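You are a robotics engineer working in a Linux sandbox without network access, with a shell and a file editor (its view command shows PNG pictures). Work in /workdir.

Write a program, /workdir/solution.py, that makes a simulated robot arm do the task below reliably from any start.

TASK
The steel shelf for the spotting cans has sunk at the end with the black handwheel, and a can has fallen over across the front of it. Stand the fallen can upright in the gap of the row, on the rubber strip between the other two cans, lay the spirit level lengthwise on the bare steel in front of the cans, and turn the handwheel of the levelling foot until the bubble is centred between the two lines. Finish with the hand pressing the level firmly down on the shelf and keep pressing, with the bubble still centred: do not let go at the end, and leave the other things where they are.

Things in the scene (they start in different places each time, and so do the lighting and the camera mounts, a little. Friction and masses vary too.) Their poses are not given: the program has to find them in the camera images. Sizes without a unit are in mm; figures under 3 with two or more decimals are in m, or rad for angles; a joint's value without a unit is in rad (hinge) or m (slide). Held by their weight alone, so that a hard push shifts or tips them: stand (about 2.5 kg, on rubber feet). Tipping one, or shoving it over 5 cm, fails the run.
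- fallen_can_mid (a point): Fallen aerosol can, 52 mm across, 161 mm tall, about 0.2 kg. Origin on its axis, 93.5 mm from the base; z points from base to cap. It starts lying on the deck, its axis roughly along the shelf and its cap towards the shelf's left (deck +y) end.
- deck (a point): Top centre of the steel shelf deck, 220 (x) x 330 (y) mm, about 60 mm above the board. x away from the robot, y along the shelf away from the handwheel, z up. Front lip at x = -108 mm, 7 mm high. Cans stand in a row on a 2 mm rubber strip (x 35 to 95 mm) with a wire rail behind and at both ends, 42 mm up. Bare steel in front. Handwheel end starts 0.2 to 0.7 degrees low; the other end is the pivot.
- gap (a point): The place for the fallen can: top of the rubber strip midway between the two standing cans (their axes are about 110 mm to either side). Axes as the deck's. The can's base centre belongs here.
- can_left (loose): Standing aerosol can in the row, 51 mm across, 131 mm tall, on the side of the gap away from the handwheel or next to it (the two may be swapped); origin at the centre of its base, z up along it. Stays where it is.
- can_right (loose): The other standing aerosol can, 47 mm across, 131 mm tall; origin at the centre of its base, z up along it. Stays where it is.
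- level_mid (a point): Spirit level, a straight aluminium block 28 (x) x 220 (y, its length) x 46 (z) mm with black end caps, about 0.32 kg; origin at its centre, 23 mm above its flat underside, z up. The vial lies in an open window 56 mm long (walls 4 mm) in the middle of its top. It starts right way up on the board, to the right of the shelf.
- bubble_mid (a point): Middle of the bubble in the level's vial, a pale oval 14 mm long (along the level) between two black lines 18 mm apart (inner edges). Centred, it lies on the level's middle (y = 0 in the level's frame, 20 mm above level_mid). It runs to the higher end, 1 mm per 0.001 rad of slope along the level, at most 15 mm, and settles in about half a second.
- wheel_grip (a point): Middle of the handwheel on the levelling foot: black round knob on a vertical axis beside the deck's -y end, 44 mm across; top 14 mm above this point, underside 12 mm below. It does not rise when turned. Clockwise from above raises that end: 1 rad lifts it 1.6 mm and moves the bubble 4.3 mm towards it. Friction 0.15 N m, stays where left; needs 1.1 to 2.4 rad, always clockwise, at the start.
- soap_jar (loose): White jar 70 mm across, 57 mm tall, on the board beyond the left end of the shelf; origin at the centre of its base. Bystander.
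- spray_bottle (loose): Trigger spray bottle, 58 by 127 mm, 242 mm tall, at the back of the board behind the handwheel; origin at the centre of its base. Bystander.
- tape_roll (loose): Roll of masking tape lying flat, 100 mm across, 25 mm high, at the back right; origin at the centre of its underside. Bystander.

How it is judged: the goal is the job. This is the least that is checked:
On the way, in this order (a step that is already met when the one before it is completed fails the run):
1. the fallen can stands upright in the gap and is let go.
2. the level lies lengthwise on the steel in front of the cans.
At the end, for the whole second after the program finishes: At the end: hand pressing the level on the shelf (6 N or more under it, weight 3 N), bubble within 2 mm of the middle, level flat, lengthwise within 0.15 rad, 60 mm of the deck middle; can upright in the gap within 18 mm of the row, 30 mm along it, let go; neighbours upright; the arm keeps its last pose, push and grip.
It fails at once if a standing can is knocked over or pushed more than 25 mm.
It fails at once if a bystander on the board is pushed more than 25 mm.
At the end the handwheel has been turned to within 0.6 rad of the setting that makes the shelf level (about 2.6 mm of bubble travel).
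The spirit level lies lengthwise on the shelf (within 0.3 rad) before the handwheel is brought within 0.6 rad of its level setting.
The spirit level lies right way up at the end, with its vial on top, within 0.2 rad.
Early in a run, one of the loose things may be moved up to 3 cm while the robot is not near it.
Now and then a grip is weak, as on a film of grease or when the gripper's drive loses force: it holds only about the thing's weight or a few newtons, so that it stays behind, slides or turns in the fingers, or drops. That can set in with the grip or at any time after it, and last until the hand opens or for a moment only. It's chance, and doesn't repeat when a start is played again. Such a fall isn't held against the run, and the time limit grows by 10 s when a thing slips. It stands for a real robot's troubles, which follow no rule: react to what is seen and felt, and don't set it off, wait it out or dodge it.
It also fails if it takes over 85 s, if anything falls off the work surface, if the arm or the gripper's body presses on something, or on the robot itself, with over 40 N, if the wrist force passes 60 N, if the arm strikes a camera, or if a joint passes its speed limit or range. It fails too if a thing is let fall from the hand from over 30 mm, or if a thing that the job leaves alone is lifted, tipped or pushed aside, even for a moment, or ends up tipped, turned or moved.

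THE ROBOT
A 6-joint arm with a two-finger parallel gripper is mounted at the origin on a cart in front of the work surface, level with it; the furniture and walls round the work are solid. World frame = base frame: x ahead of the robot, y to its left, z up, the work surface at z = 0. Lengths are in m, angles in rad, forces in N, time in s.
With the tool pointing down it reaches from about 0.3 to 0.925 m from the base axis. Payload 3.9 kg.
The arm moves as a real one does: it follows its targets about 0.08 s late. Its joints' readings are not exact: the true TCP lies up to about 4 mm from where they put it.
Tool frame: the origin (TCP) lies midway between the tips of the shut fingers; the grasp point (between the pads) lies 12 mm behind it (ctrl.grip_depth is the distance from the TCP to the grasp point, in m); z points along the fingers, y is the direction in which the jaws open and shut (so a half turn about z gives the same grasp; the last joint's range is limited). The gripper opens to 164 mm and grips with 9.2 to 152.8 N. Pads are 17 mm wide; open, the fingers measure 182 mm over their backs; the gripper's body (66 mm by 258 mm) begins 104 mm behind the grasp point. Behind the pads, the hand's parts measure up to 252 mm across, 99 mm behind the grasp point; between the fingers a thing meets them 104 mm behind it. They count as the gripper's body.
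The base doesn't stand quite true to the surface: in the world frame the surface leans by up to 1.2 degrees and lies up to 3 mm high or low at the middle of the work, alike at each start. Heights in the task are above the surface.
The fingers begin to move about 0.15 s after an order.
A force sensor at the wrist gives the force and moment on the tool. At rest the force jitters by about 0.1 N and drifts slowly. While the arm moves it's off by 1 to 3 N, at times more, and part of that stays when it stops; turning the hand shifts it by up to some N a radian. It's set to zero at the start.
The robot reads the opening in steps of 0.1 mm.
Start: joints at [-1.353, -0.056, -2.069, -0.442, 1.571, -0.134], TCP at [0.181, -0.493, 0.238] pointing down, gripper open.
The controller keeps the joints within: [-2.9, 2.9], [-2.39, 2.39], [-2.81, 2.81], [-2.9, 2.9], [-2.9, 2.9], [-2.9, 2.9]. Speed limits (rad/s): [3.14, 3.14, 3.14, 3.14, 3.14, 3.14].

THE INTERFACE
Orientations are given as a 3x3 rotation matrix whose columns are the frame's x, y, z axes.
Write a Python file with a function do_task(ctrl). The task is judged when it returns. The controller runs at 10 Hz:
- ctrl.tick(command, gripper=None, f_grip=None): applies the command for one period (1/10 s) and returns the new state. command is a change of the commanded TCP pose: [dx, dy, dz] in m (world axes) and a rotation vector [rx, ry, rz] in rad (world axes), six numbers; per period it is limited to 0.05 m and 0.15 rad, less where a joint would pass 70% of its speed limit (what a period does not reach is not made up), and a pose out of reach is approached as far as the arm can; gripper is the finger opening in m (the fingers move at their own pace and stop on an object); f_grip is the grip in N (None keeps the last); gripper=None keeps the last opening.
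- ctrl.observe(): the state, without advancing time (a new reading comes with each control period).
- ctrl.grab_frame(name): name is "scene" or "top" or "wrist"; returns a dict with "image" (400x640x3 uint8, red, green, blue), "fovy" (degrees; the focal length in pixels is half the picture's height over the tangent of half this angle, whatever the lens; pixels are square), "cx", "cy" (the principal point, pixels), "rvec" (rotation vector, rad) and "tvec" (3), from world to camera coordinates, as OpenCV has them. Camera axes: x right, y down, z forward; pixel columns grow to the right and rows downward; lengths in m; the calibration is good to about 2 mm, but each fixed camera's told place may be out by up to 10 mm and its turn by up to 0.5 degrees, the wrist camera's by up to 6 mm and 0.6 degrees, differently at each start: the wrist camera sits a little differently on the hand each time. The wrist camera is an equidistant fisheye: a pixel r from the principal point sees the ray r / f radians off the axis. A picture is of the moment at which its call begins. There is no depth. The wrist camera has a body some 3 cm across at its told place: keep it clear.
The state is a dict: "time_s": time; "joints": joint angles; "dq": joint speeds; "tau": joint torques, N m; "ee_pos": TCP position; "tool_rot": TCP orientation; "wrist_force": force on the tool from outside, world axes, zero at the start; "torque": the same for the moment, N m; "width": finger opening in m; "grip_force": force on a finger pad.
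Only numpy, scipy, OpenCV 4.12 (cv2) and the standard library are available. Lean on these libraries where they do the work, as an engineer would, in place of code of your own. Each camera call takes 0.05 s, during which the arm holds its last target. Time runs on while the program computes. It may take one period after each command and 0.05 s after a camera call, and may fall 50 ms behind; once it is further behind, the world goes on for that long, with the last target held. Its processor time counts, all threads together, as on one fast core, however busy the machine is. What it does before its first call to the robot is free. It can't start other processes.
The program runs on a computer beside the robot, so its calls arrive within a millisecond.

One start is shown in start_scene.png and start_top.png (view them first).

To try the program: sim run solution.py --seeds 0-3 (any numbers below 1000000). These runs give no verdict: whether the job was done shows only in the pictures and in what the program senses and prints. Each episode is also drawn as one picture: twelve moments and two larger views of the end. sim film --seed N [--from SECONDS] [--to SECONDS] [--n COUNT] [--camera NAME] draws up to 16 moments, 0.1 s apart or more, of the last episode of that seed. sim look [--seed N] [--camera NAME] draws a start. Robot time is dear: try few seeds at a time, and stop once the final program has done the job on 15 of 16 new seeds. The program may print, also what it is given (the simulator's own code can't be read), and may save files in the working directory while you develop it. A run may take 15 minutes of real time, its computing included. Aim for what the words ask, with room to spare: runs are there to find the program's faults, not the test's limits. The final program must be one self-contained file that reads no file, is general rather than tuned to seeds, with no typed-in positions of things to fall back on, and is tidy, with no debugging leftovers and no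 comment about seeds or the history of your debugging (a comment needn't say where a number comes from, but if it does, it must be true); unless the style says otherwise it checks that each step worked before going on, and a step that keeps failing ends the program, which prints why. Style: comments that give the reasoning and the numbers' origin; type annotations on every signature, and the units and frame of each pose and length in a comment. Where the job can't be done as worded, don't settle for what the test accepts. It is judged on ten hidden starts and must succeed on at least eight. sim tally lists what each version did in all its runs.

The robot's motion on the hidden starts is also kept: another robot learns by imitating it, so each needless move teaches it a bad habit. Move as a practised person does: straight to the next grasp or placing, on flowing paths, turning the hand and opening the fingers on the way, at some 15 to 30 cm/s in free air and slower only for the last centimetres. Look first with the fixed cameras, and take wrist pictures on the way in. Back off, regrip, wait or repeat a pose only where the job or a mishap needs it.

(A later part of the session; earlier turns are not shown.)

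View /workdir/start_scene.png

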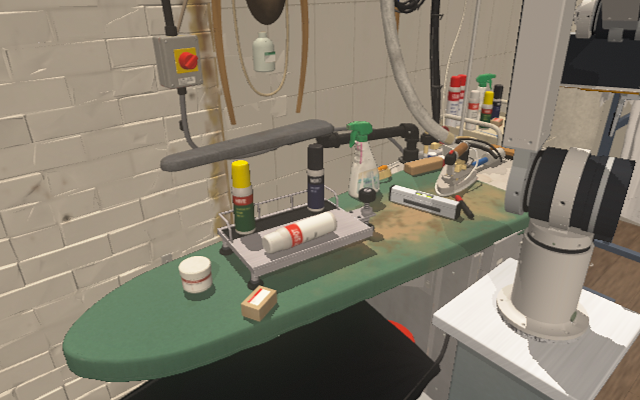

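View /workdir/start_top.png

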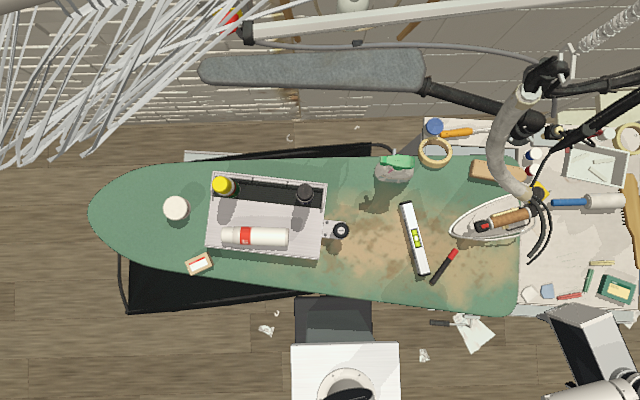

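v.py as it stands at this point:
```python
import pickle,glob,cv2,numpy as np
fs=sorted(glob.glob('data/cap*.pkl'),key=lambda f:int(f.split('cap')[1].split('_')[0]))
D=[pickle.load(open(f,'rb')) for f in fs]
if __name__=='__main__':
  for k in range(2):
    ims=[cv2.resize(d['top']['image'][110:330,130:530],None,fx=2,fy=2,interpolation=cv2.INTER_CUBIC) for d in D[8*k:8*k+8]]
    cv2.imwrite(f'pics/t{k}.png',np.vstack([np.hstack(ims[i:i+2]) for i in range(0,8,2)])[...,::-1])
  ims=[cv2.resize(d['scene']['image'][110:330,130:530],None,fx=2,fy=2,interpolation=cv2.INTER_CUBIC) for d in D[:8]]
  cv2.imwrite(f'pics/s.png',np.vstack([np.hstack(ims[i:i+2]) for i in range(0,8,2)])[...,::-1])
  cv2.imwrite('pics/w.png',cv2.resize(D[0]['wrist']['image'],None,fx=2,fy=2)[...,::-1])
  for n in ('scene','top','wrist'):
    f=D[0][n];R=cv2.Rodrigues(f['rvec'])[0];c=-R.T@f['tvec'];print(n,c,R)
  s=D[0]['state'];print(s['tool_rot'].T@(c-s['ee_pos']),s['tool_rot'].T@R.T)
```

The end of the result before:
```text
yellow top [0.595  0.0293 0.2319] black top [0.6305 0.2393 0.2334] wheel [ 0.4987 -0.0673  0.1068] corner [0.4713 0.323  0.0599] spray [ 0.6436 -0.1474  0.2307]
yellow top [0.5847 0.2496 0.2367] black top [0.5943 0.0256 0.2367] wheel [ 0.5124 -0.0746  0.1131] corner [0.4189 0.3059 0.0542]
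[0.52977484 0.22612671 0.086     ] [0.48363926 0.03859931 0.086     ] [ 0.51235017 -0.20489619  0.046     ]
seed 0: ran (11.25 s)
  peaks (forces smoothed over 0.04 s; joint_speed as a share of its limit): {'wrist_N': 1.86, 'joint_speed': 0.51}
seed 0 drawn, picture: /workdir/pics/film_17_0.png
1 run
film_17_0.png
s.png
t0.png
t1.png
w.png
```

```bash
cd /workdir; cat > k.py <<'E'
import pickle,cv2,numpy as np
log,fr=pickle.load(open('data/ex.pkl','rb'))
cv2.imwrite('pics/e.png',np.vstack([np.hstack([f[n]['image'] for n in ('scene','top','wrist')]) for f in fr])[...,::-1])
from scipy.optimize import least_squares
from scipy.spatial.transform import Rotation as Ro
Q=np.array([s['joints'] for s in log]);P=np.array([s['ee_pos'] for s in log]);R=np.array([s['tool_rot'] for s in log])
np.set_printoptions(precision=4,suppress=True,linewidth=150)
for f in fr: print(f['state']['joints'],f['state']['ee_pos'],f['state']['wrist_force'])
for s in log[20:45]: print(s['time_s'],s['cmd'],s['ee_pos'],s['wrist_force'],s['width'])
print([round(s['width'],3) for s in log])
# PoE fit
def fk(x,q):
    w=x[:18].reshape(6,3);w=w/np.linalg.norm(w,axis=1)[:,None];o=x[18:36].reshape(6,3)
    p=np.tile(x[36:39],(len(q),1));r=Ro.from_rotvec(np.tile(x[39:42],(len(q),1)))
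    for i in range(5,-1,-1):
        a=Ro.from_rotvec(q[:,i,None]*w[i]);p=a.apply(p-o[i])+o[i];r=a*r
    return p,r
best=None
for t in range(12):
    rg=np.random.default_rng(t)
    x0=np.r_[0,0,1,0,-1,0,0,1,0,0,-1,0,rg.choice([-1,1])*np.array([0,0,1]),rg.choice([-1,1])*np.array([0,1,0]),rg.normal(size=18)*.1,0,0,1,rg.normal(size=3)]
    x0[3:12]*=rg.choice([-1,1])
    def res(x):
        p,r=fk(x,Q[::2]);return np.r_[(p-P[::2]).ravel(),(r*Ro.from_matrix(R[::2]).inv()).as_rotvec().ravel(),1e-6*x[18:36]]
    s=least_squares(res,x0,max_nfev=60)
    if best is None or s.cost<best.cost:best=s
x=best.x;w=x[:18].reshape(6,3);print(best.cost,w/np.linalg.norm(w,axis=1)[:,None],x[18:36].reshape(6,3),x[36:39],Ro.from_rotvec(x[39:]).as_matrix())
E
python3 k.py
```

View /workdir/pics/e.png

View /workdir/pics/film_17_0.png

```text
[-0.3971 -0.3158 -2.2314 -0.3448  1.5703  1.1729] [ 0.4199 -0.1001  0.2501] [ 0.9871 -0.2071 -0.345 ]
[ 0.314  -0.1397 -2.0753 -0.3646  1.57    1.8841] [0.45   0.2197 0.2602] [ 0.9991 -0.2215  0.0774]
[ 0.5619  0.0407 -1.7739  0.0397  1.1527  2.1925] [0.45   0.2199 0.2802] [ 1.223  -1.1364 -1.736 ]
[ 0.439  -0.0765 -2.5392 -1.544   1.2931  0.3445] [0.5    0.2199 0.3203] [-2.8533 -1.7291 -2.1842]
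[ 0.2854 -0.0594 -1.8875 -0.2578  1.5705  0.2854] [0.4999 0.2198 0.3001] [-4.1069 -1.8877  0.2062]
2.1 [ 0.42 -0.1   0.25] [ 0.4193 -0.0999  0.25  ] [ 1.3689 -0.0596 -0.0318] 0.08001
2.2 [ 0.42 -0.1   0.25] [ 0.4197 -0.0999  0.25  ] [ 0.9083 -0.4282 -0.2603] 0.08001
2.3 [ 0.42 -0.1   0.25] [ 0.4198 -0.1     0.2501] [ 0.9841 -0.2537 -0.2487] 0.08001
2.55 [ 0.4204 -0.0959  0.2501] [ 0.4202 -0.099   0.2501] [ 1.0103 -1.0022 -0.2651] 0.08001
2.65 [ 0.4215 -0.0845  0.2505] [ 0.4214 -0.093   0.2507] [ 1.5948 -1.5397 -0.1671] 0.08001
2.75 [ 0.4231 -0.0667  0.251 ] [ 0.423  -0.0799  0.2516] [ 1.4554 -0.7189 -0.6328] 0.08001
2.85 [ 0.4253 -0.0439  0.2518] [ 0.4249 -0.0608  0.2523] [ 1.452  -1.8563  0.3283] 0.08001
2.95 [ 0.4278 -0.017   0.2526] [ 0.4268 -0.0368  0.2525] [ 1.8564 -0.8944  0.5444] 0.08001
3.05 [0.4306 0.0126 0.2535] [ 0.4289 -0.0092  0.253 ] [ 1.1253 -1.6044  0.7442] 0.08001
3.15 [0.4335 0.044  0.2545] [0.4317 0.0209 0.2541] [ 1.7464 -0.583  -0.369 ] 0.08001
3.25 [0.4365 0.076  0.2555] [0.4343 0.0523 0.2549] [ 1.509  -0.9013  0.2338] 0.08001
3.35 [0.4394 0.1074 0.2565] [0.4373 0.084  0.2559] [ 1.0558 -1.5155  0.2438] 0.08001
3.45 [0.4422 0.137  0.2574] [0.4401 0.1148 0.2569] [ 1.0198 -0.2877  0.7168] 0.08001
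3.55 [0.4447 0.1639 0.2582] [0.4427 0.1437 0.2578] [ 1.752  -0.8756 -0.7374] 0.08001
3.65 [0.4469 0.1867 0.259 ] [0.4451 0.1694 0.2586] [ 0.793   0.0462 -0.4723] 0.08001
3.75 [0.4485 0.2045 0.2595] [0.447  0.1908 0.2592] [ 1.3199  0.2745 -0.3396] 0.08001
3.85 [0.4496 0.2159 0.2599] [0.4484 0.2069 0.2597] [1.63   0.3004 0.0969] 0.08001
3.95 [0.45 0.22 0.26] [0.4494 0.2163 0.26  ] [ 1.275   0.866  -0.2493] 0.08001
4.05 [0.45 0.22 0.26] [0.4498 0.2194 0.2601] [ 1.2339  0.1932 -0.1609] 0.08001
4.15 [0.45 0.22 0.26] [0.4499 0.2197 0.2601] [ 0.9422 -0.1207 -0.0251] 0.08001
4.25 [0.45 0.22 0.26] [0.45   0.2197 0.2602] [ 1.2069 -0.2553 -0.0021] 0.08001
4.5 [0.45   0.22   0.2606] [0.4503 0.2201 0.2606] [ 1.4219 -0.5147  0.1157] 0.08001
4.6 [0.45   0.22   0.2621] [0.4503 0.2198 0.2614] [ 1.4221 -0.8269 -0.3194] 0.08001
4.7 [0.45   0.22   0.2643] [0.4502 0.2198 0.263 ] [ 1.0128 -1.1678 -0.1709] 0.08001
4.8 [0.45  0.22  0.267] [0.4502 0.2198 0.2653] [ 1.102  -0.9431 -0.7921] 0.08001
[0.164, 0.161, 0.148, 0.133, 0.118, 0.104, 0.089, 0.081, 0.08, 0.08, 0.08, 0.08, 0.08, 0.08, 0.08, 0.08, 0.08, 0.08, 0.08, 0.08, 0.08, 0.08, 0.08, 0.08, 0.08, 0.08, 0.08, 0.08, 0.08, 0.08, 0.08, 0.08, 0.08, 0.08, 0.08, 0.08, 0.08, 0.08, 0.08, 0.08, 0.08, 0.08, 0.08, 0.08, 0.08, 0.08, 0.08, 0.08, 0.08, 0.08, 0.08, 0.08, 0.08, 0.08, 0.08, 0.077, 0.064, 0.049, 0.034, 0.019, 0.005, 0.001, 0.0, 0.0, 0.0, 0.0, 0.0, 0.0, 0.0, 0.0, 0.0, 0.0, 0.0, 0.0, 0.0, 0.0, 0.0, 0.0, 0.004, 0.017, 0.031, 0.046, 0.061, 0.076, 0.091, 0.106, 0.121, 0.136, 0.15, 0.162, 0.164, 0.164]
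1.6483565640695038e-12 [[ 0. -0.  1.]
 [ 0.  1. -0.]
 [-0. -1.  0.]
 [ 0.  1. -0.]
 [ 0.  0.  1.]
 [-0. -1.  0.]] [[ 0.      0.      0.    ]
 [ 0.      0.      0.2735]
 [ 0.     -0.      0.6965]
 [-0.      0.      1.0521]
 [-0.      0.0702  0.    ]
 [-0.      0.      1.2747]] [-0.     -0.2351  1.2747] [[ 0. -1. -0.]
 [ 0.  0. -1.]
 [ 1.  0.  0.]]
```

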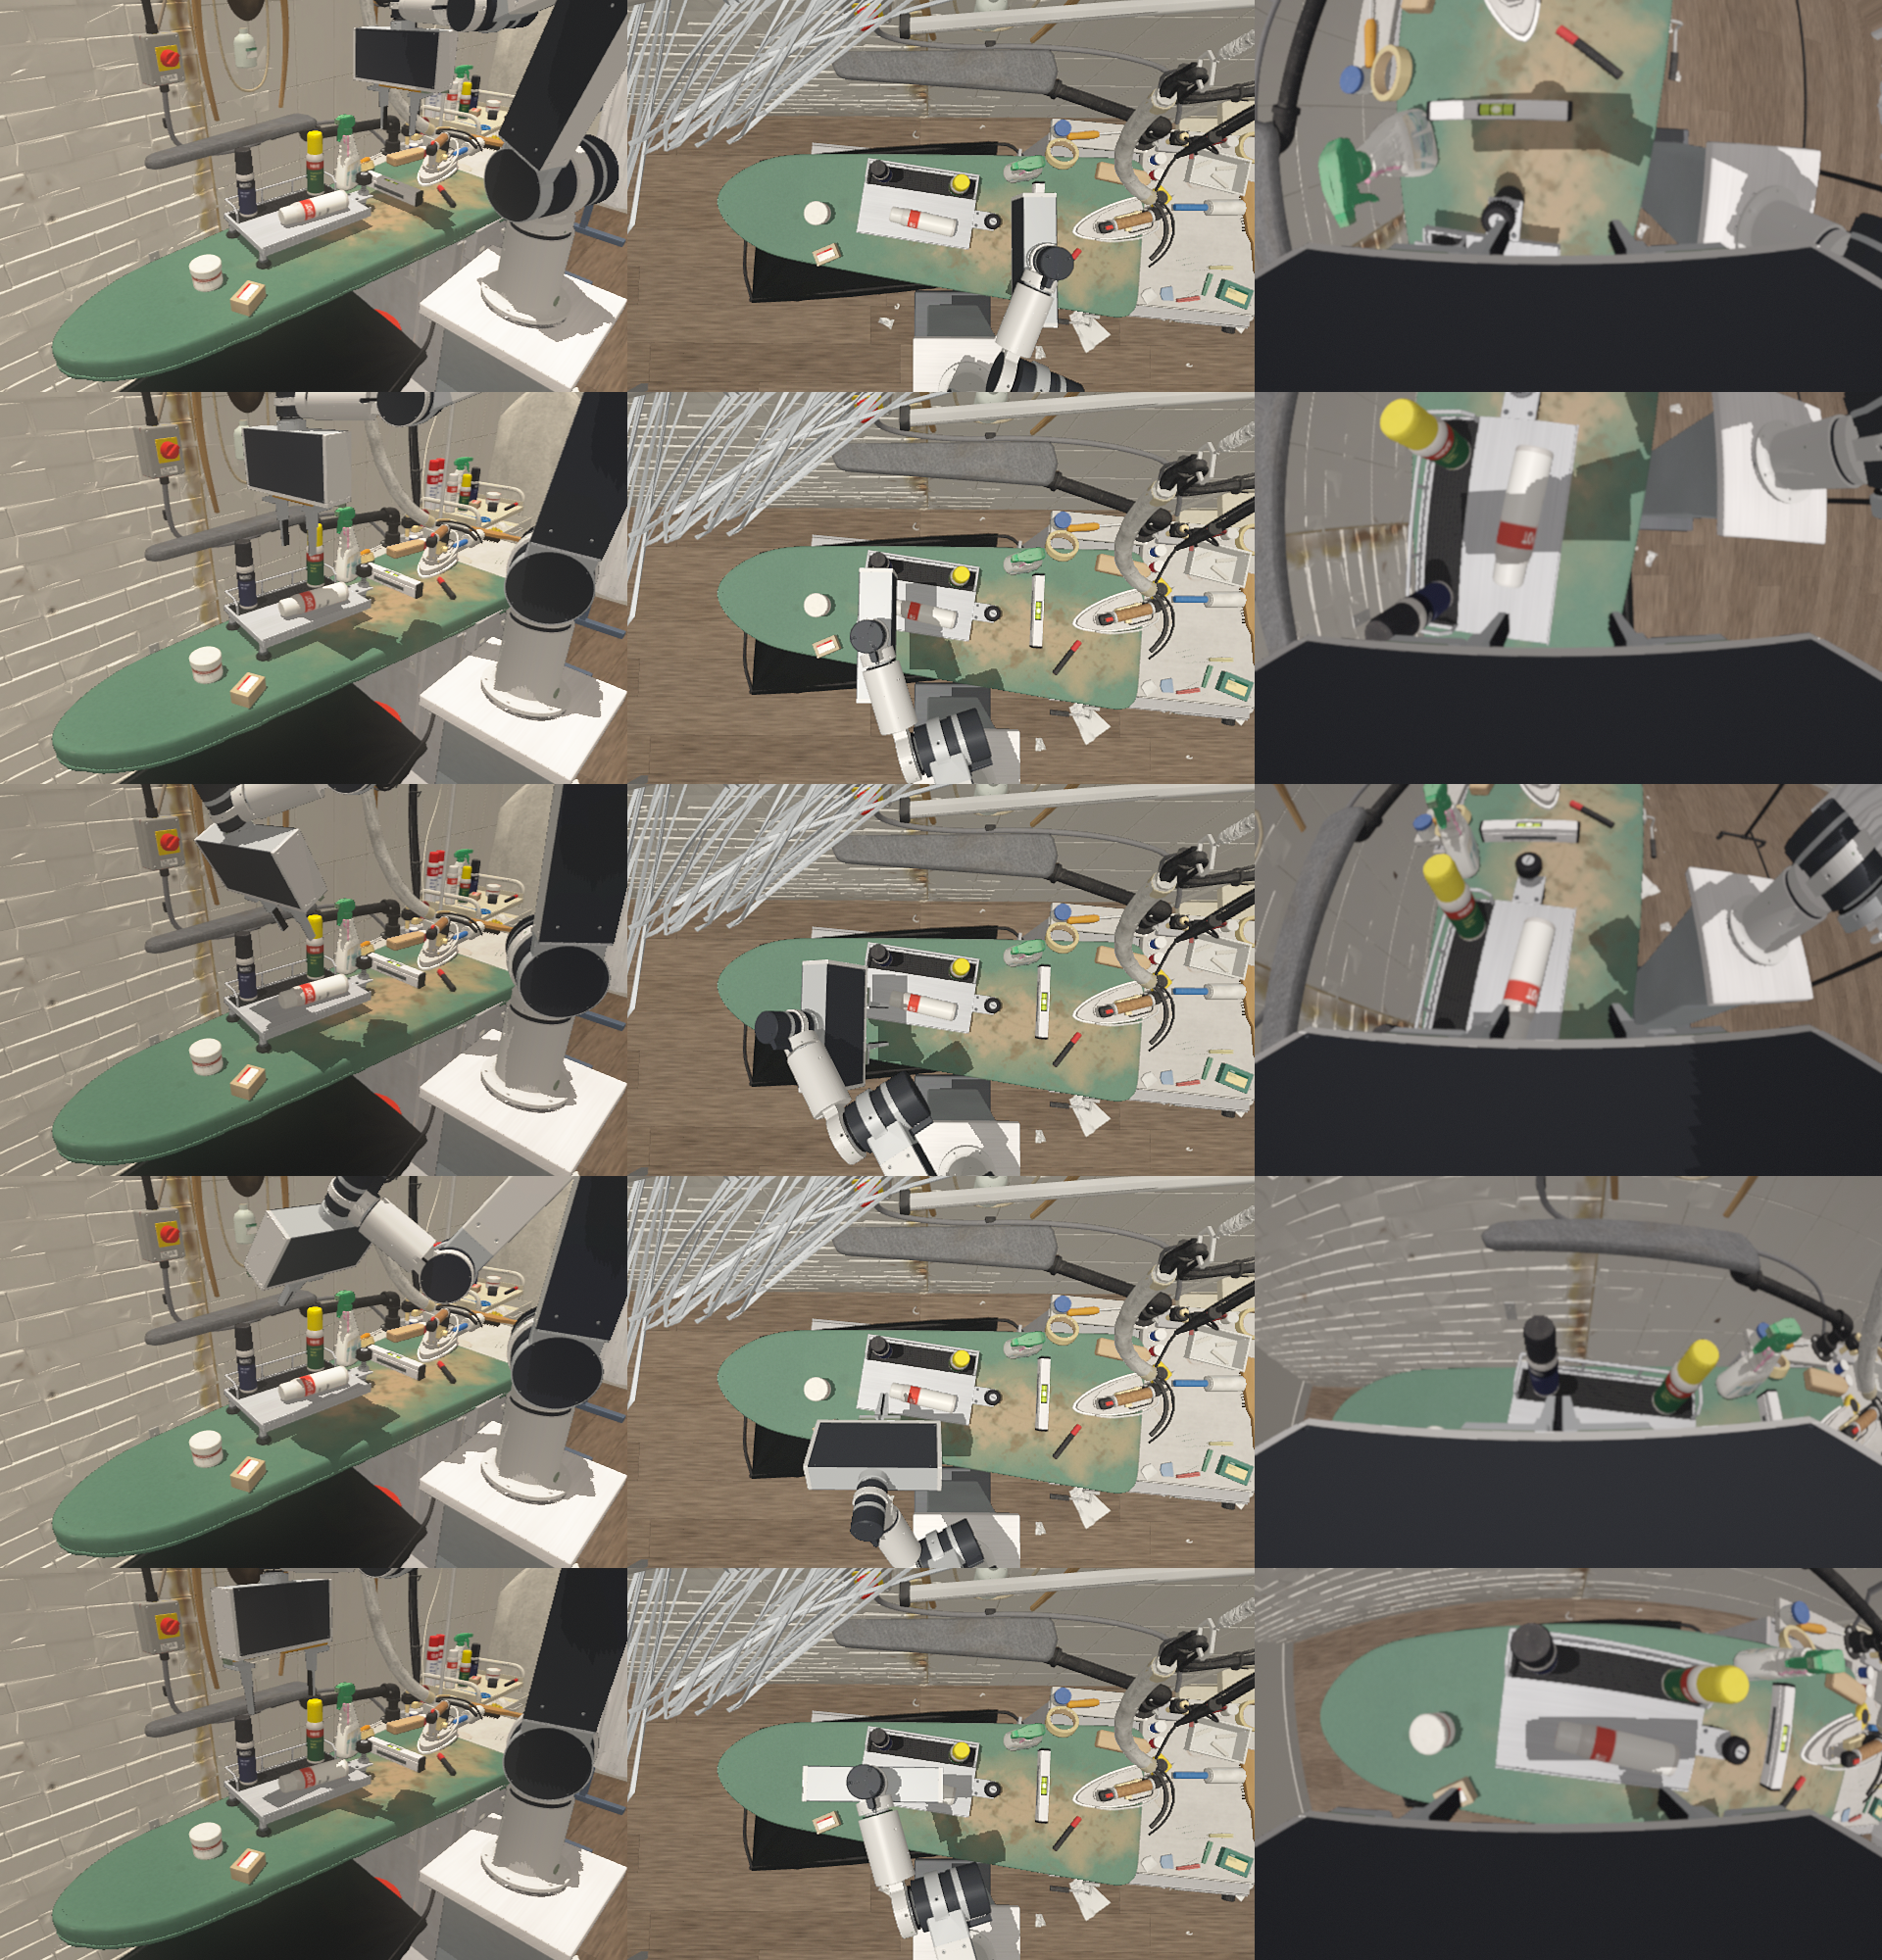

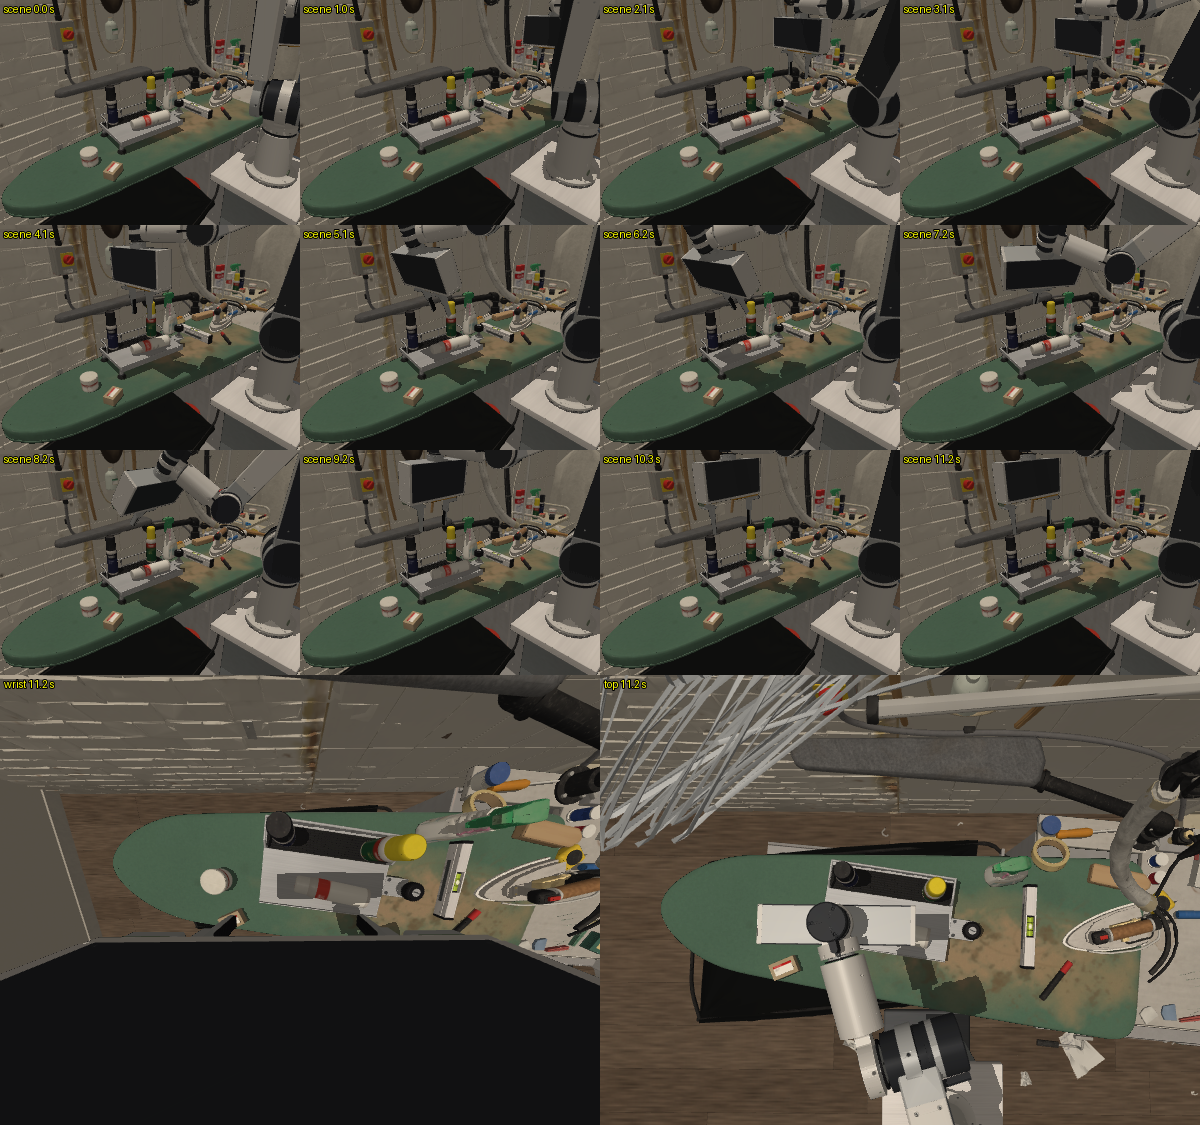

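```bash
cd /workdir; cat > z.py <<'E'
from v import *
log,fr=pickle.load(open('data/ex.pkl','rb'))
def up(im,k): return cv2.resize(im,None,fx=k,fy=k,interpolation=cv2.INTER_CUBIC)[...,::-1]
cv2.imwrite('pics/a.png',np.vstack([up(d['wrist']['image'][205:290,30:610],3) for d in D[:6]]))
cv2.imwrite('pics/b.png',np.vstack([np.hstack([up(fr[1]['wrist']['image'][0:280,100:400],3),up(fr[0]['wrist']['image'][0:280,50:350],3)]),np.hstack([up(fr[4]['wrist']['image'][0:280,240:540],3),up(fr[4]['scene']['image'][0:280,180:480],3)])]))
E
python3 z.py
```

View /workdir/pics/a.png

View /workdir/pics/b.png

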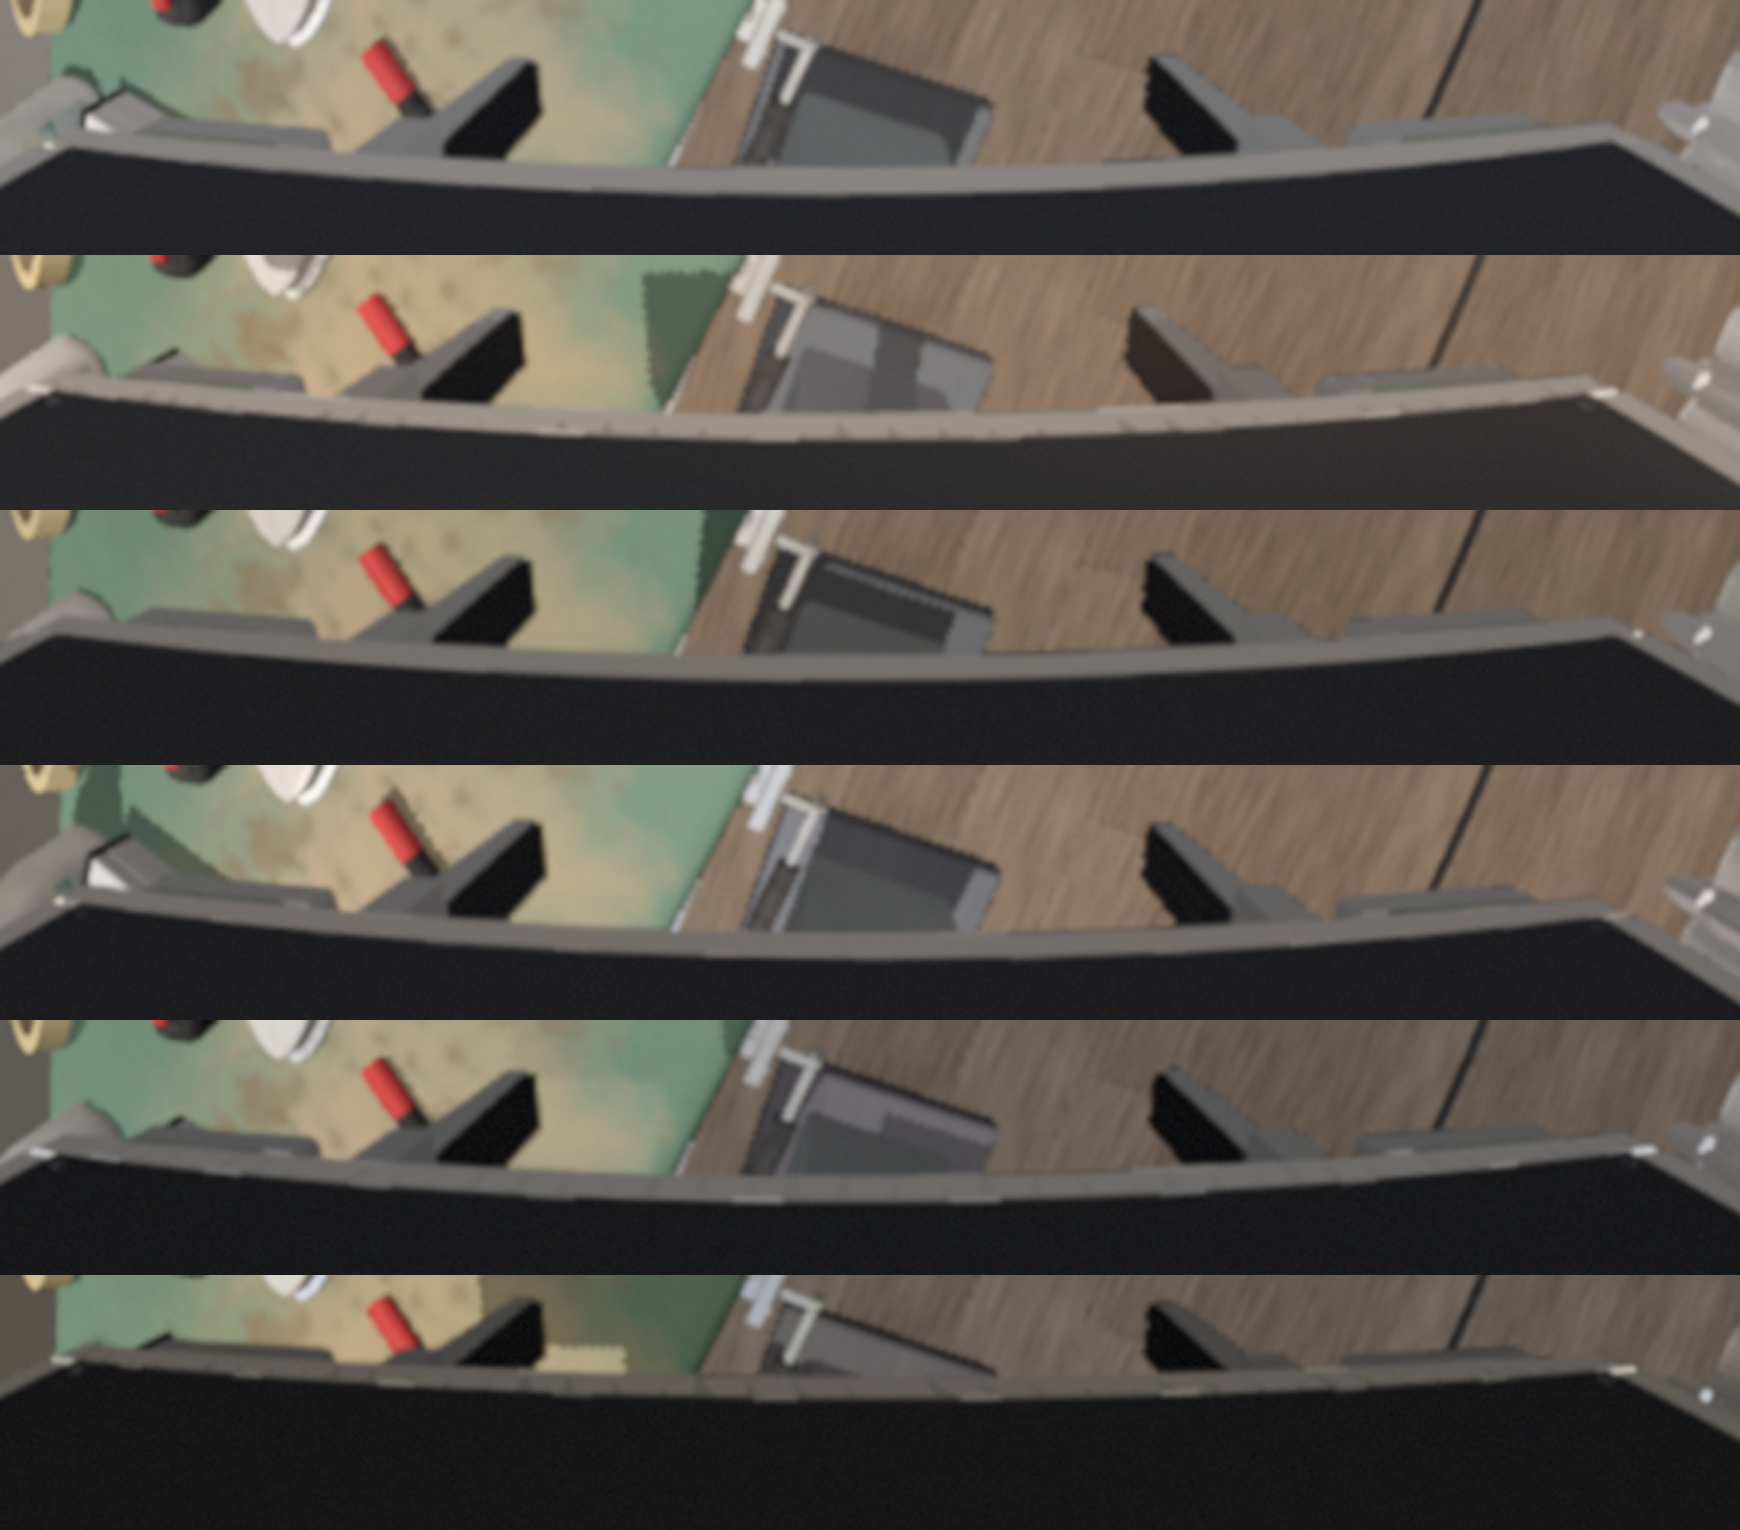

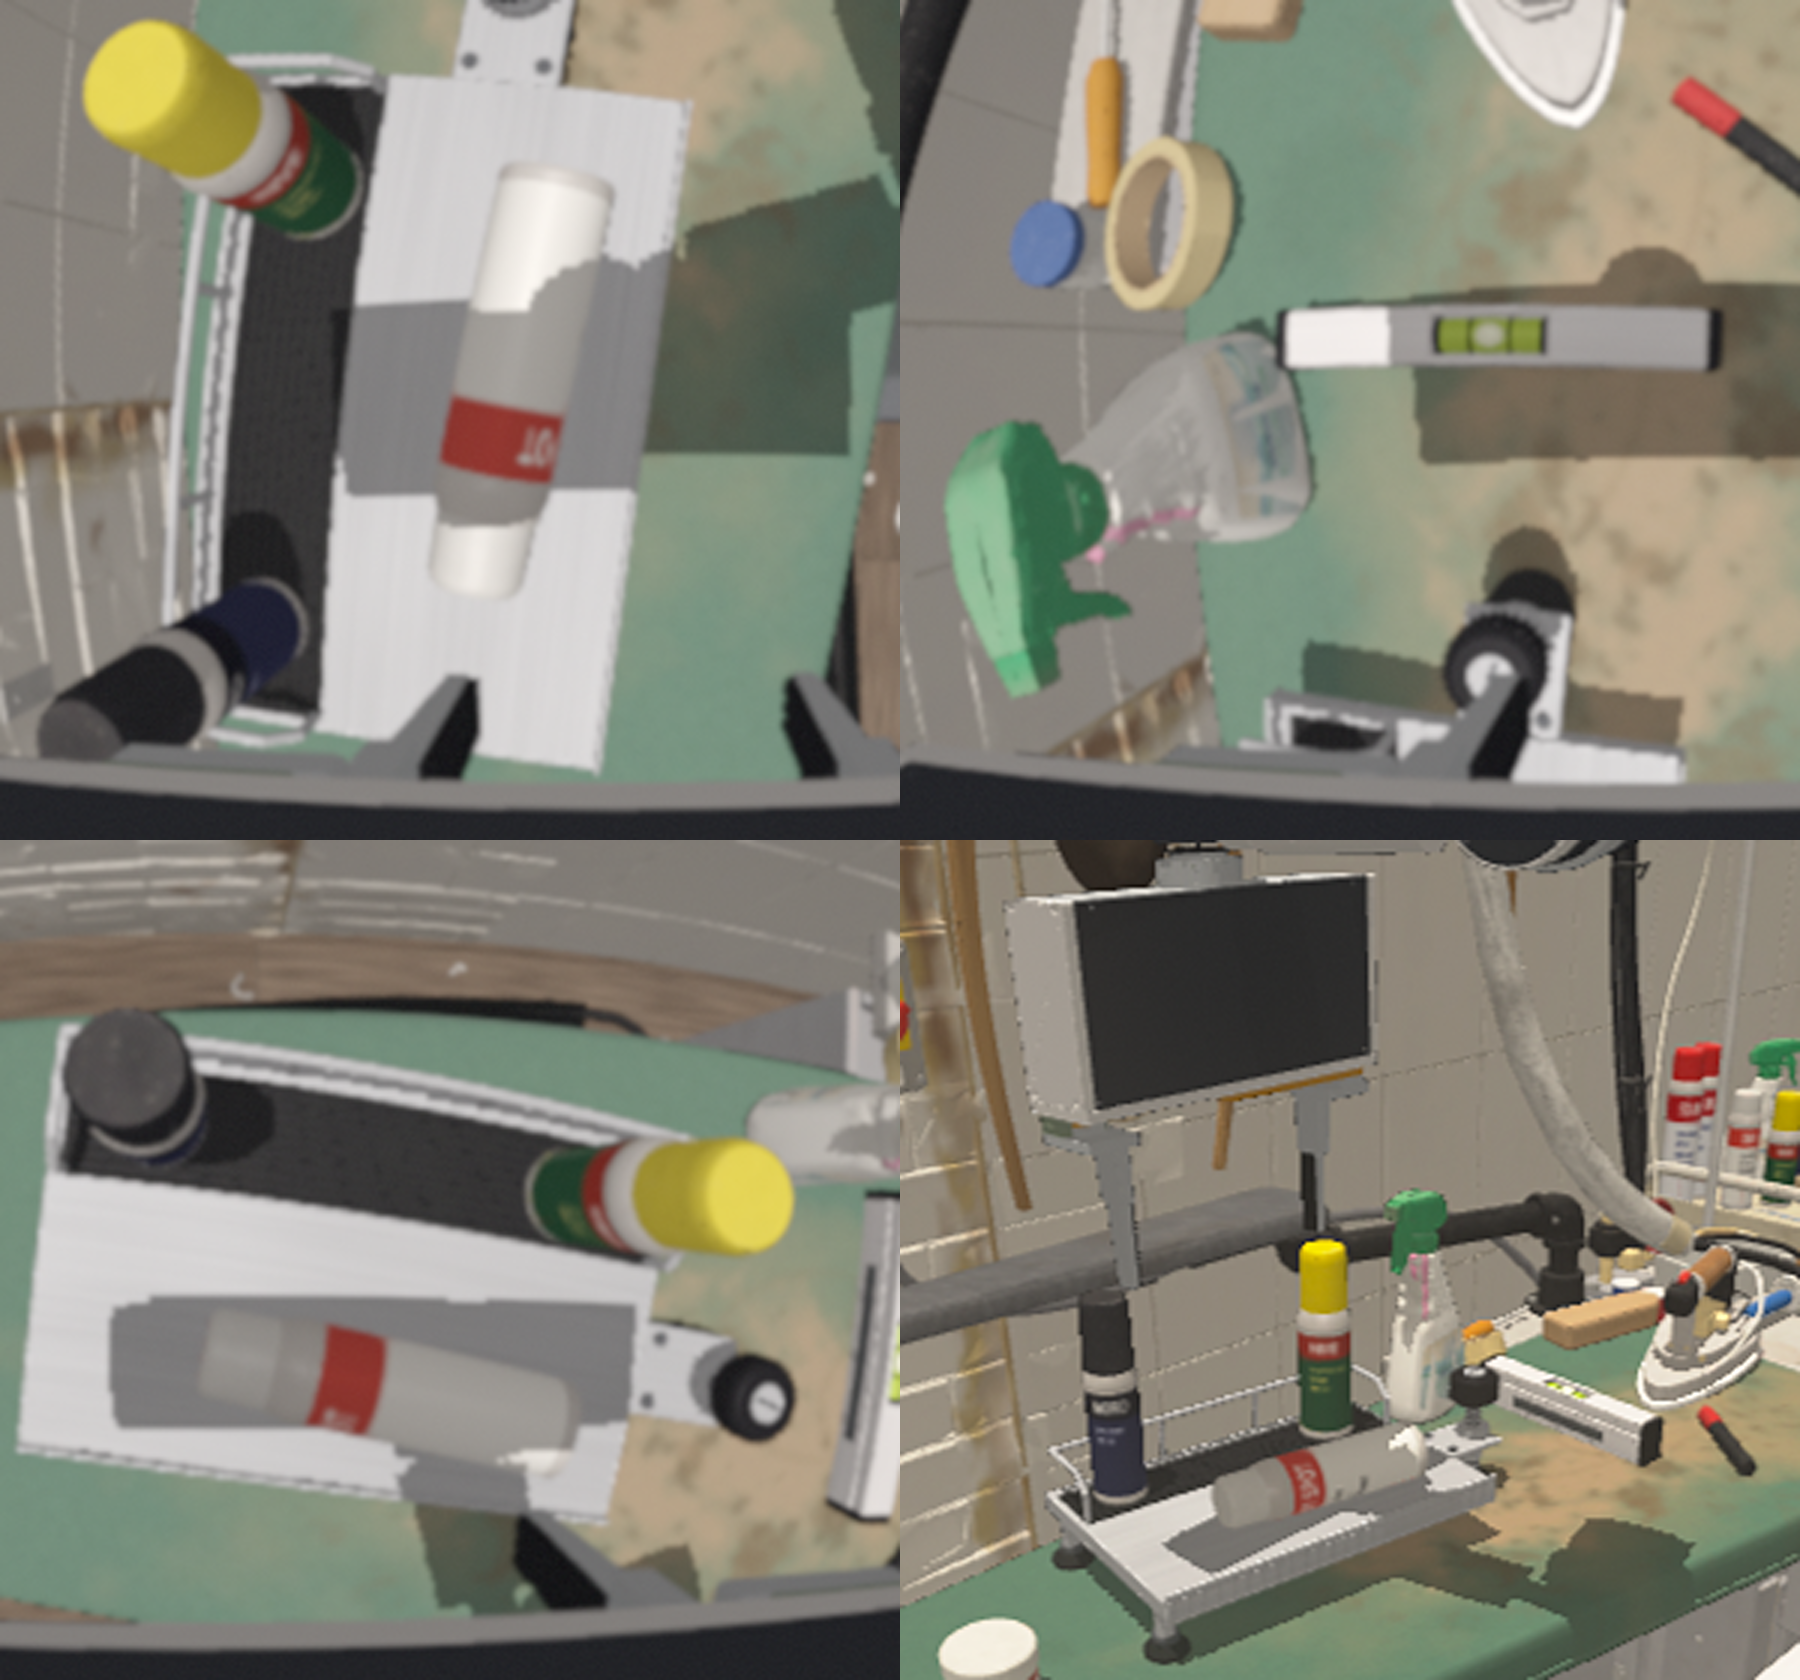

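```bash
cd /workdir; cat > cam.py <<'E'
import numpy as np,cv2
from scipy.spatial.transform import Rotation as Ro
from scipy.optimize import least_squares
from scipy.ndimage import map_coordinates,gaussian_filter1d
class Cam:
    def __init__(s,f,fish):
        s.im=f['image'];s.F=200/np.tan(np.radians(f['fovy'])/2);s.c=np.array([f['cx'],f['cy']]);s.R=cv2.Rodrigues(f['rvec'])[0];s.o=-s.R.T@f['tvec'];s.fish=fish
    def proj(s,P,o=None,R=None):
        q=(P-(s.o if o is None else o))@(s.R if R is None else R).T
        if s.fish:
            r=np.hypot(q[...,0],q[...,1])+1e-12;k=np.arctan2(r,q[...,2])/r
        else:k=1/q[...,2]
        return s.c+s.F*q[...,:2]*k[...,None]
    def ray(s,uv):
        q=(np.asarray(uv,float)-s.c)/s.F
        if s.fish:
            r=np.linalg.norm(q);d=np.r_[q/r*np.sin(r),np.cos(r)]
        else:d=np.r_[q,1];d/=np.linalg.norm(d)
        return d@s.R
    def plane(s,uv,z):
        d=s.ray(uv);return s.o+d*(z-s.o[2])/d[2]
    def ortho(s,o,ex,ey,nx,ny,res):
        j,i=np.meshgrid((np.arange(nx)-nx/2)*res,(np.arange(ny)-ny/2)*res)
        uv=s.proj(o+j[...,None]*ex+i[...,None]*ey).astype('f4');return cv2.remap(s.im,uv[...,0],uv[...,1],cv2.INTER_CUBIC)
E
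cat > cal.py <<'E'
from v import *
from cam import *
np.set_printoptions(precision=2,suppress=True,linewidth=150)
C=[]
for d in D:
    c=Cam(d['wrist'],1);s=d['state'];c.o=s['tool_rot'].T@(c.o-s['ee_pos']);c.R=c.R@s['tool_rot'];C.append(c)
# mean picture, drawn on the tool-frame planes of the panel and of the pads
m=np.median([c.im for c in C],0).astype('u1');c=C[0];c.im=m
a=c.ortho(np.array([.033,0,-.15]),np.array([0,1,0]),np.array([0,0,-1]),1500,500,.0002)
b=c.ortho(np.array([.0085,0,-.04]),np.array([0,1,0]),np.array([0,0,-1]),1500,600,.0002)
cv2.imwrite('pics/a.png',np.vstack([a,b])[...,::-1])
E
python3 cal.py
```

View /workdir/pics/a.png

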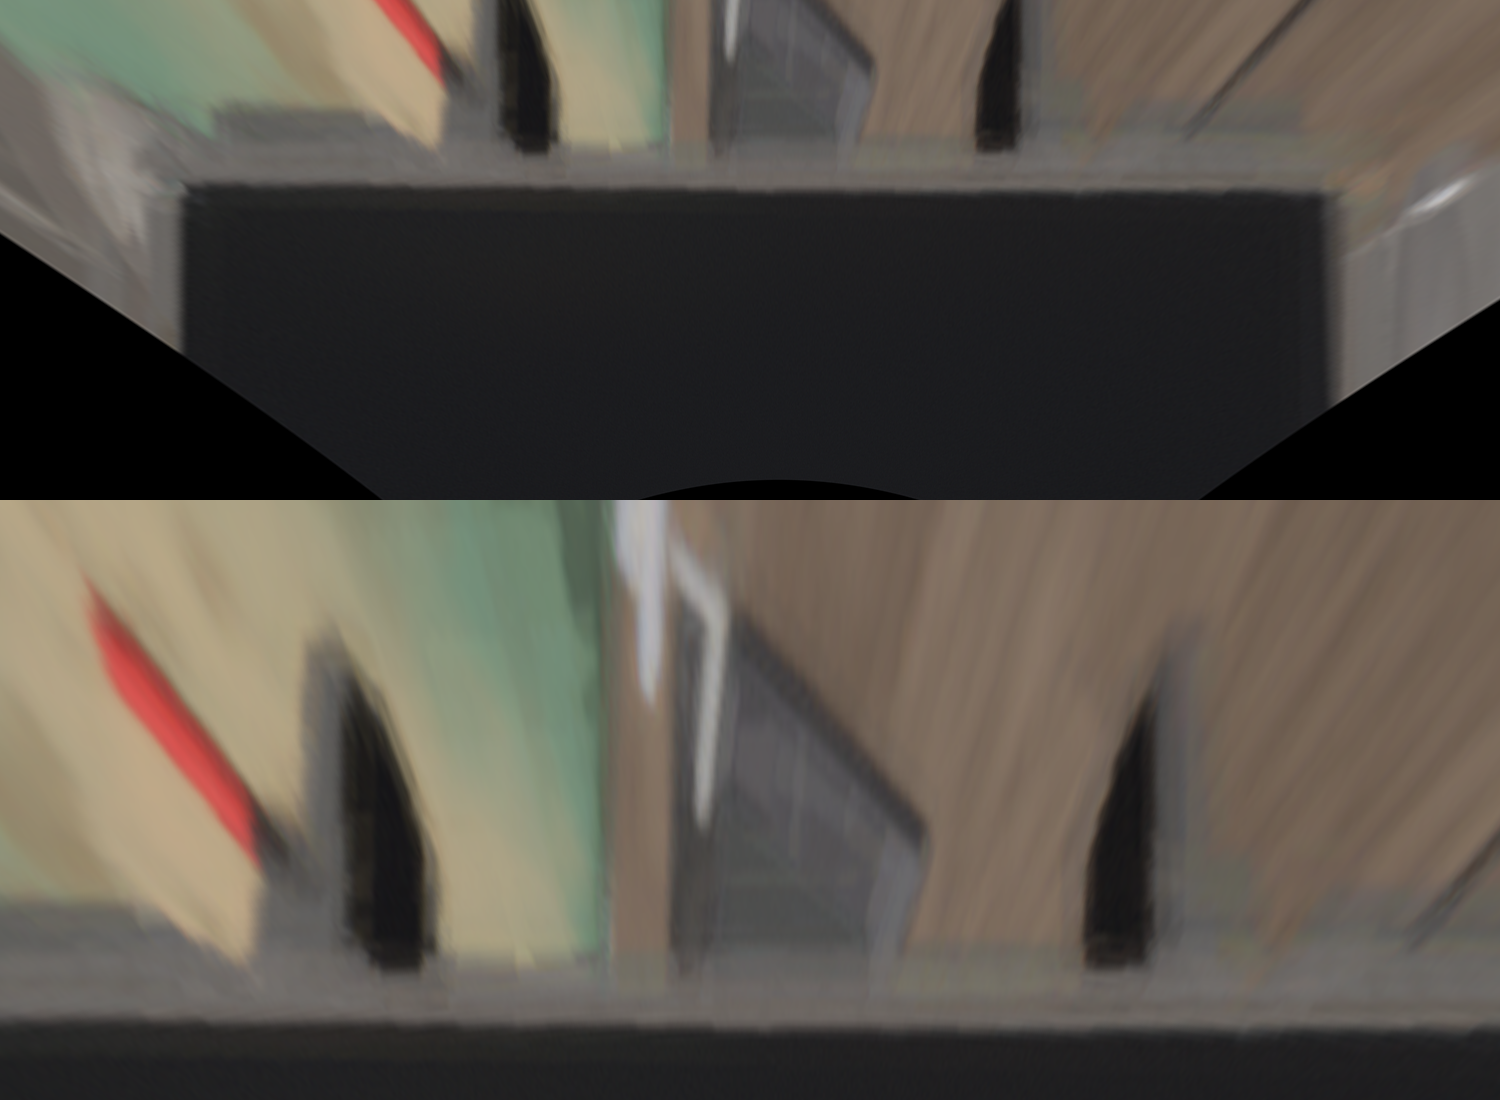

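```bash
cd /workdir; cat >> cam.py <<'E'
def seg(a,b,n): return np.linspace(a,b,n)
def find_edges(cam,img,P,Out,reach,o=None,R=None,T=None):
    uv=cam.proj(P,o,R);t=cam.proj(P+1e-4*T,o,R)-uv;n=np.c_[-t[:,1],t[:,0]];n/=np.linalg.norm(n,axis=1)[:,None]
    n*=np.sign(((cam.proj(P+1e-4*Out,o,R)-uv)*n).sum(1))[:,None]
    s=np.arange(-reach,reach+.1,.5);xy=(uv[:,None]+s[None,:,None]*n[:,None]).astype('f4')
    pr=cv2.remap(img,xy[...,0],xy[...,1],cv2.INTER_LINEAR,borderMode=cv2.BORDER_REPLICATE)
    g=gaussian_filter1d(pr,1.5,axis=1,order=1,mode='nearest');k=g[:,1:-1].argmax(1)+1;i=np.arange(len(P))
    a,b,c=g[i,k-1],g[i,k],g[i,k+1];d=np.clip((a-c)/(2*(a-2*b+c)-1e-9),-1,1)
    return uv+(s[k]+.5*d)[:,None]*n,n,b
E
cat > cal.py <<'E'
from v import *
from cam import *
np.set_printoptions(precision=2,suppress=True,linewidth=150)
C=[]
for d in D:
    c=Cam(d['wrist'],1);s=d['state'];c.o=s['tool_rot'].T@(c.o-s['ee_pos']);c.R=c.R@s['tool_rot'];C.append(c)
def model(m):
    px,py,pz,pw,tip,hw=m;P=[];O=[];T=[];G=[]
    def add(a,b,n,out,g):P.append(seg(a,b,n));O.append(np.tile(out,(n,1)));T.append(np.tile((np.array(b)-a)/np.linalg.norm(np.array(b)-a),(n,1)));G.extend([g]*n)
    add([px,-.105,pz],[px,.105,pz],24,[0,0,1],0)
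    for s in(-1,1):
        add([px,s*py,pz-.004],[px,s*py,pz-.026],8,[0,s,0],1)
        add([pw,s*hw,-.008],[pw,s*hw,-.04],8,[1,0,0],2)
        add([-.005,s*hw,tip],[.005,s*hw,tip],5,[0,0,1],3)
        add([-pw,s*hw,-.004],[-pw,s*hw,-.014],4,[-1,0,0],4)
    return np.vstack(P),np.vstack(O).astype(float),np.vstack(T),np.array(G)
m=np.array([.033,.115,-.1375,.0085,0,.082]);X=np.zeros((16,6))
pose=lambda c,x:(c.o+x[:3],c.R@Ro.from_rotvec(x[3:]).as_matrix())
sg=np.r_[[.003]*3,[.005]*3]
for it,reach in enumerate((20,6,3,3)):
    P,O,T,G=model(m);E=[]
    for c,x in zip(C,X):
        g=np.log(c.im.astype('f4').mean(2)+25);q,n,b=find_edges(c,g,P,O,reach,*pose(c,x),T);E.append((q,n,(b>.02)*(G<2 if it==0 else 1)))
    def res(z):
        mm=m.copy();mm[free]=z[96:];P=model(mm)[0]
        return np.concatenate([np.r_[((c.proj(P,*pose(c,x))-q)*n).sum(1)*w/.5,x/sg] for c,x,(q,n,w) in zip(C,z[:96].reshape(16,6),E)])
    free=[0,1,2,3,4,5] if it>1 else [1,2]
    s=least_squares(res,np.r_[X.ravel(),m[free]],loss='soft_l1',f_scale=2,x_scale=.001);X=s.x[:96].reshape(16,6);m[free]=s.x[96:]
    r=s.fun.reshape(16,-1)[:,:-6]*.5;print(m*1000,[(r[:,G==g].mean().round(2),r[:,G==g].std().round(2)) for g in range(5)])
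print(np.c_[X[:,:3]*1000,np.degrees(X[:,3:])],X.mean(0)*1000);np.save('data/X.npy',X)
E
python3 cal.py
```

```text
[  33.    113.93 -137.8     8.5     0.     82.  ] [(np.float64(0.01), np.float64(0.22)), (np.float64(0.0), np.float64(0.11)), (np.float64(0.0), np.float64(0.0)), (np.float64(0.0), np.float64(0.0)), (np.float64(0.0), np.float64(0.0))]
[  33.    117.44 -130.26    8.5     0.     82.  ] [(np.float64(0.01), np.float64(0.22)), (np.float64(0.0), np.float64(0.14)), (np.float64(0.2), np.float64(0.76)), (np.float64(0.03), np.float64(0.33)), (np.float64(0.87), np.float64(0.42))]
[  32.58  115.71 -136.36    7.83   -5.44   81.72] [(np.float64(0.01), np.float64(0.23)), (np.float64(0.0), np.float64(0.09)), (np.float64(0.0), np.float64(0.19)), (np.float64(-0.0), np.float64(0.2)), (np.float64(0.01), np.float64(0.34))]
[  32.51  115.68 -136.45    7.73   -5.71   81.64] [(np.float64(0.01), np.float64(0.22)), (np.float64(0.0), np.float64(0.09)), (np.float64(-0.02), np.float64(0.33)), (np.float64(-0.0), np.float64(0.21)), (np.float64(0.02), np.float64(0.46))]
[[ 1.86 -1.86  0.65  0.2  -0.11 -0.3 ]
 [ 1.04  3.09 -0.11  0.19 -0.08 -0.15]
 [-1.6  -0.15  1.55  0.02 -0.12 -0.12]
 [ 3.23 -0.68 -1.63 -0.34  0.06  0.26]
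 [-0.97 -1.79  3.31  0.04 -0.13 -0.2 ]
 [-5.01 -1.2  -2.8  -0.23  0.12  0.21]
 [-2.59 -0.47 -5.29  0.12 -0.06 -0.3 ]
 [-1.49  1.22  0.3  -0.01 -0.3  -0.26]
 [ 3.21 -1.03 -3.01 -0.5  -0.08  0.08]
 [ 0.32  1.84  0.39 -0.29 -0.02  0.31]
 [-0.08 -2.23  1.08 -0.18  0.47 -0.02]
 [ 2.21  3.09 -3.73  0.18  0.02 -0.18]
 [-2.78 -0.33  3.14  0.15  0.01  0.15]
 [ 1.73 -1.44  0.18  0.02  0.13 -0.06]
 [-0.01 -2.4   2.16 -0.39  0.39  0.07]
 [-2.69  4.61  2.45  0.14 -0.37  0.06]] [-0.23  0.02 -0.09 -0.98 -0.07 -0.49]
```

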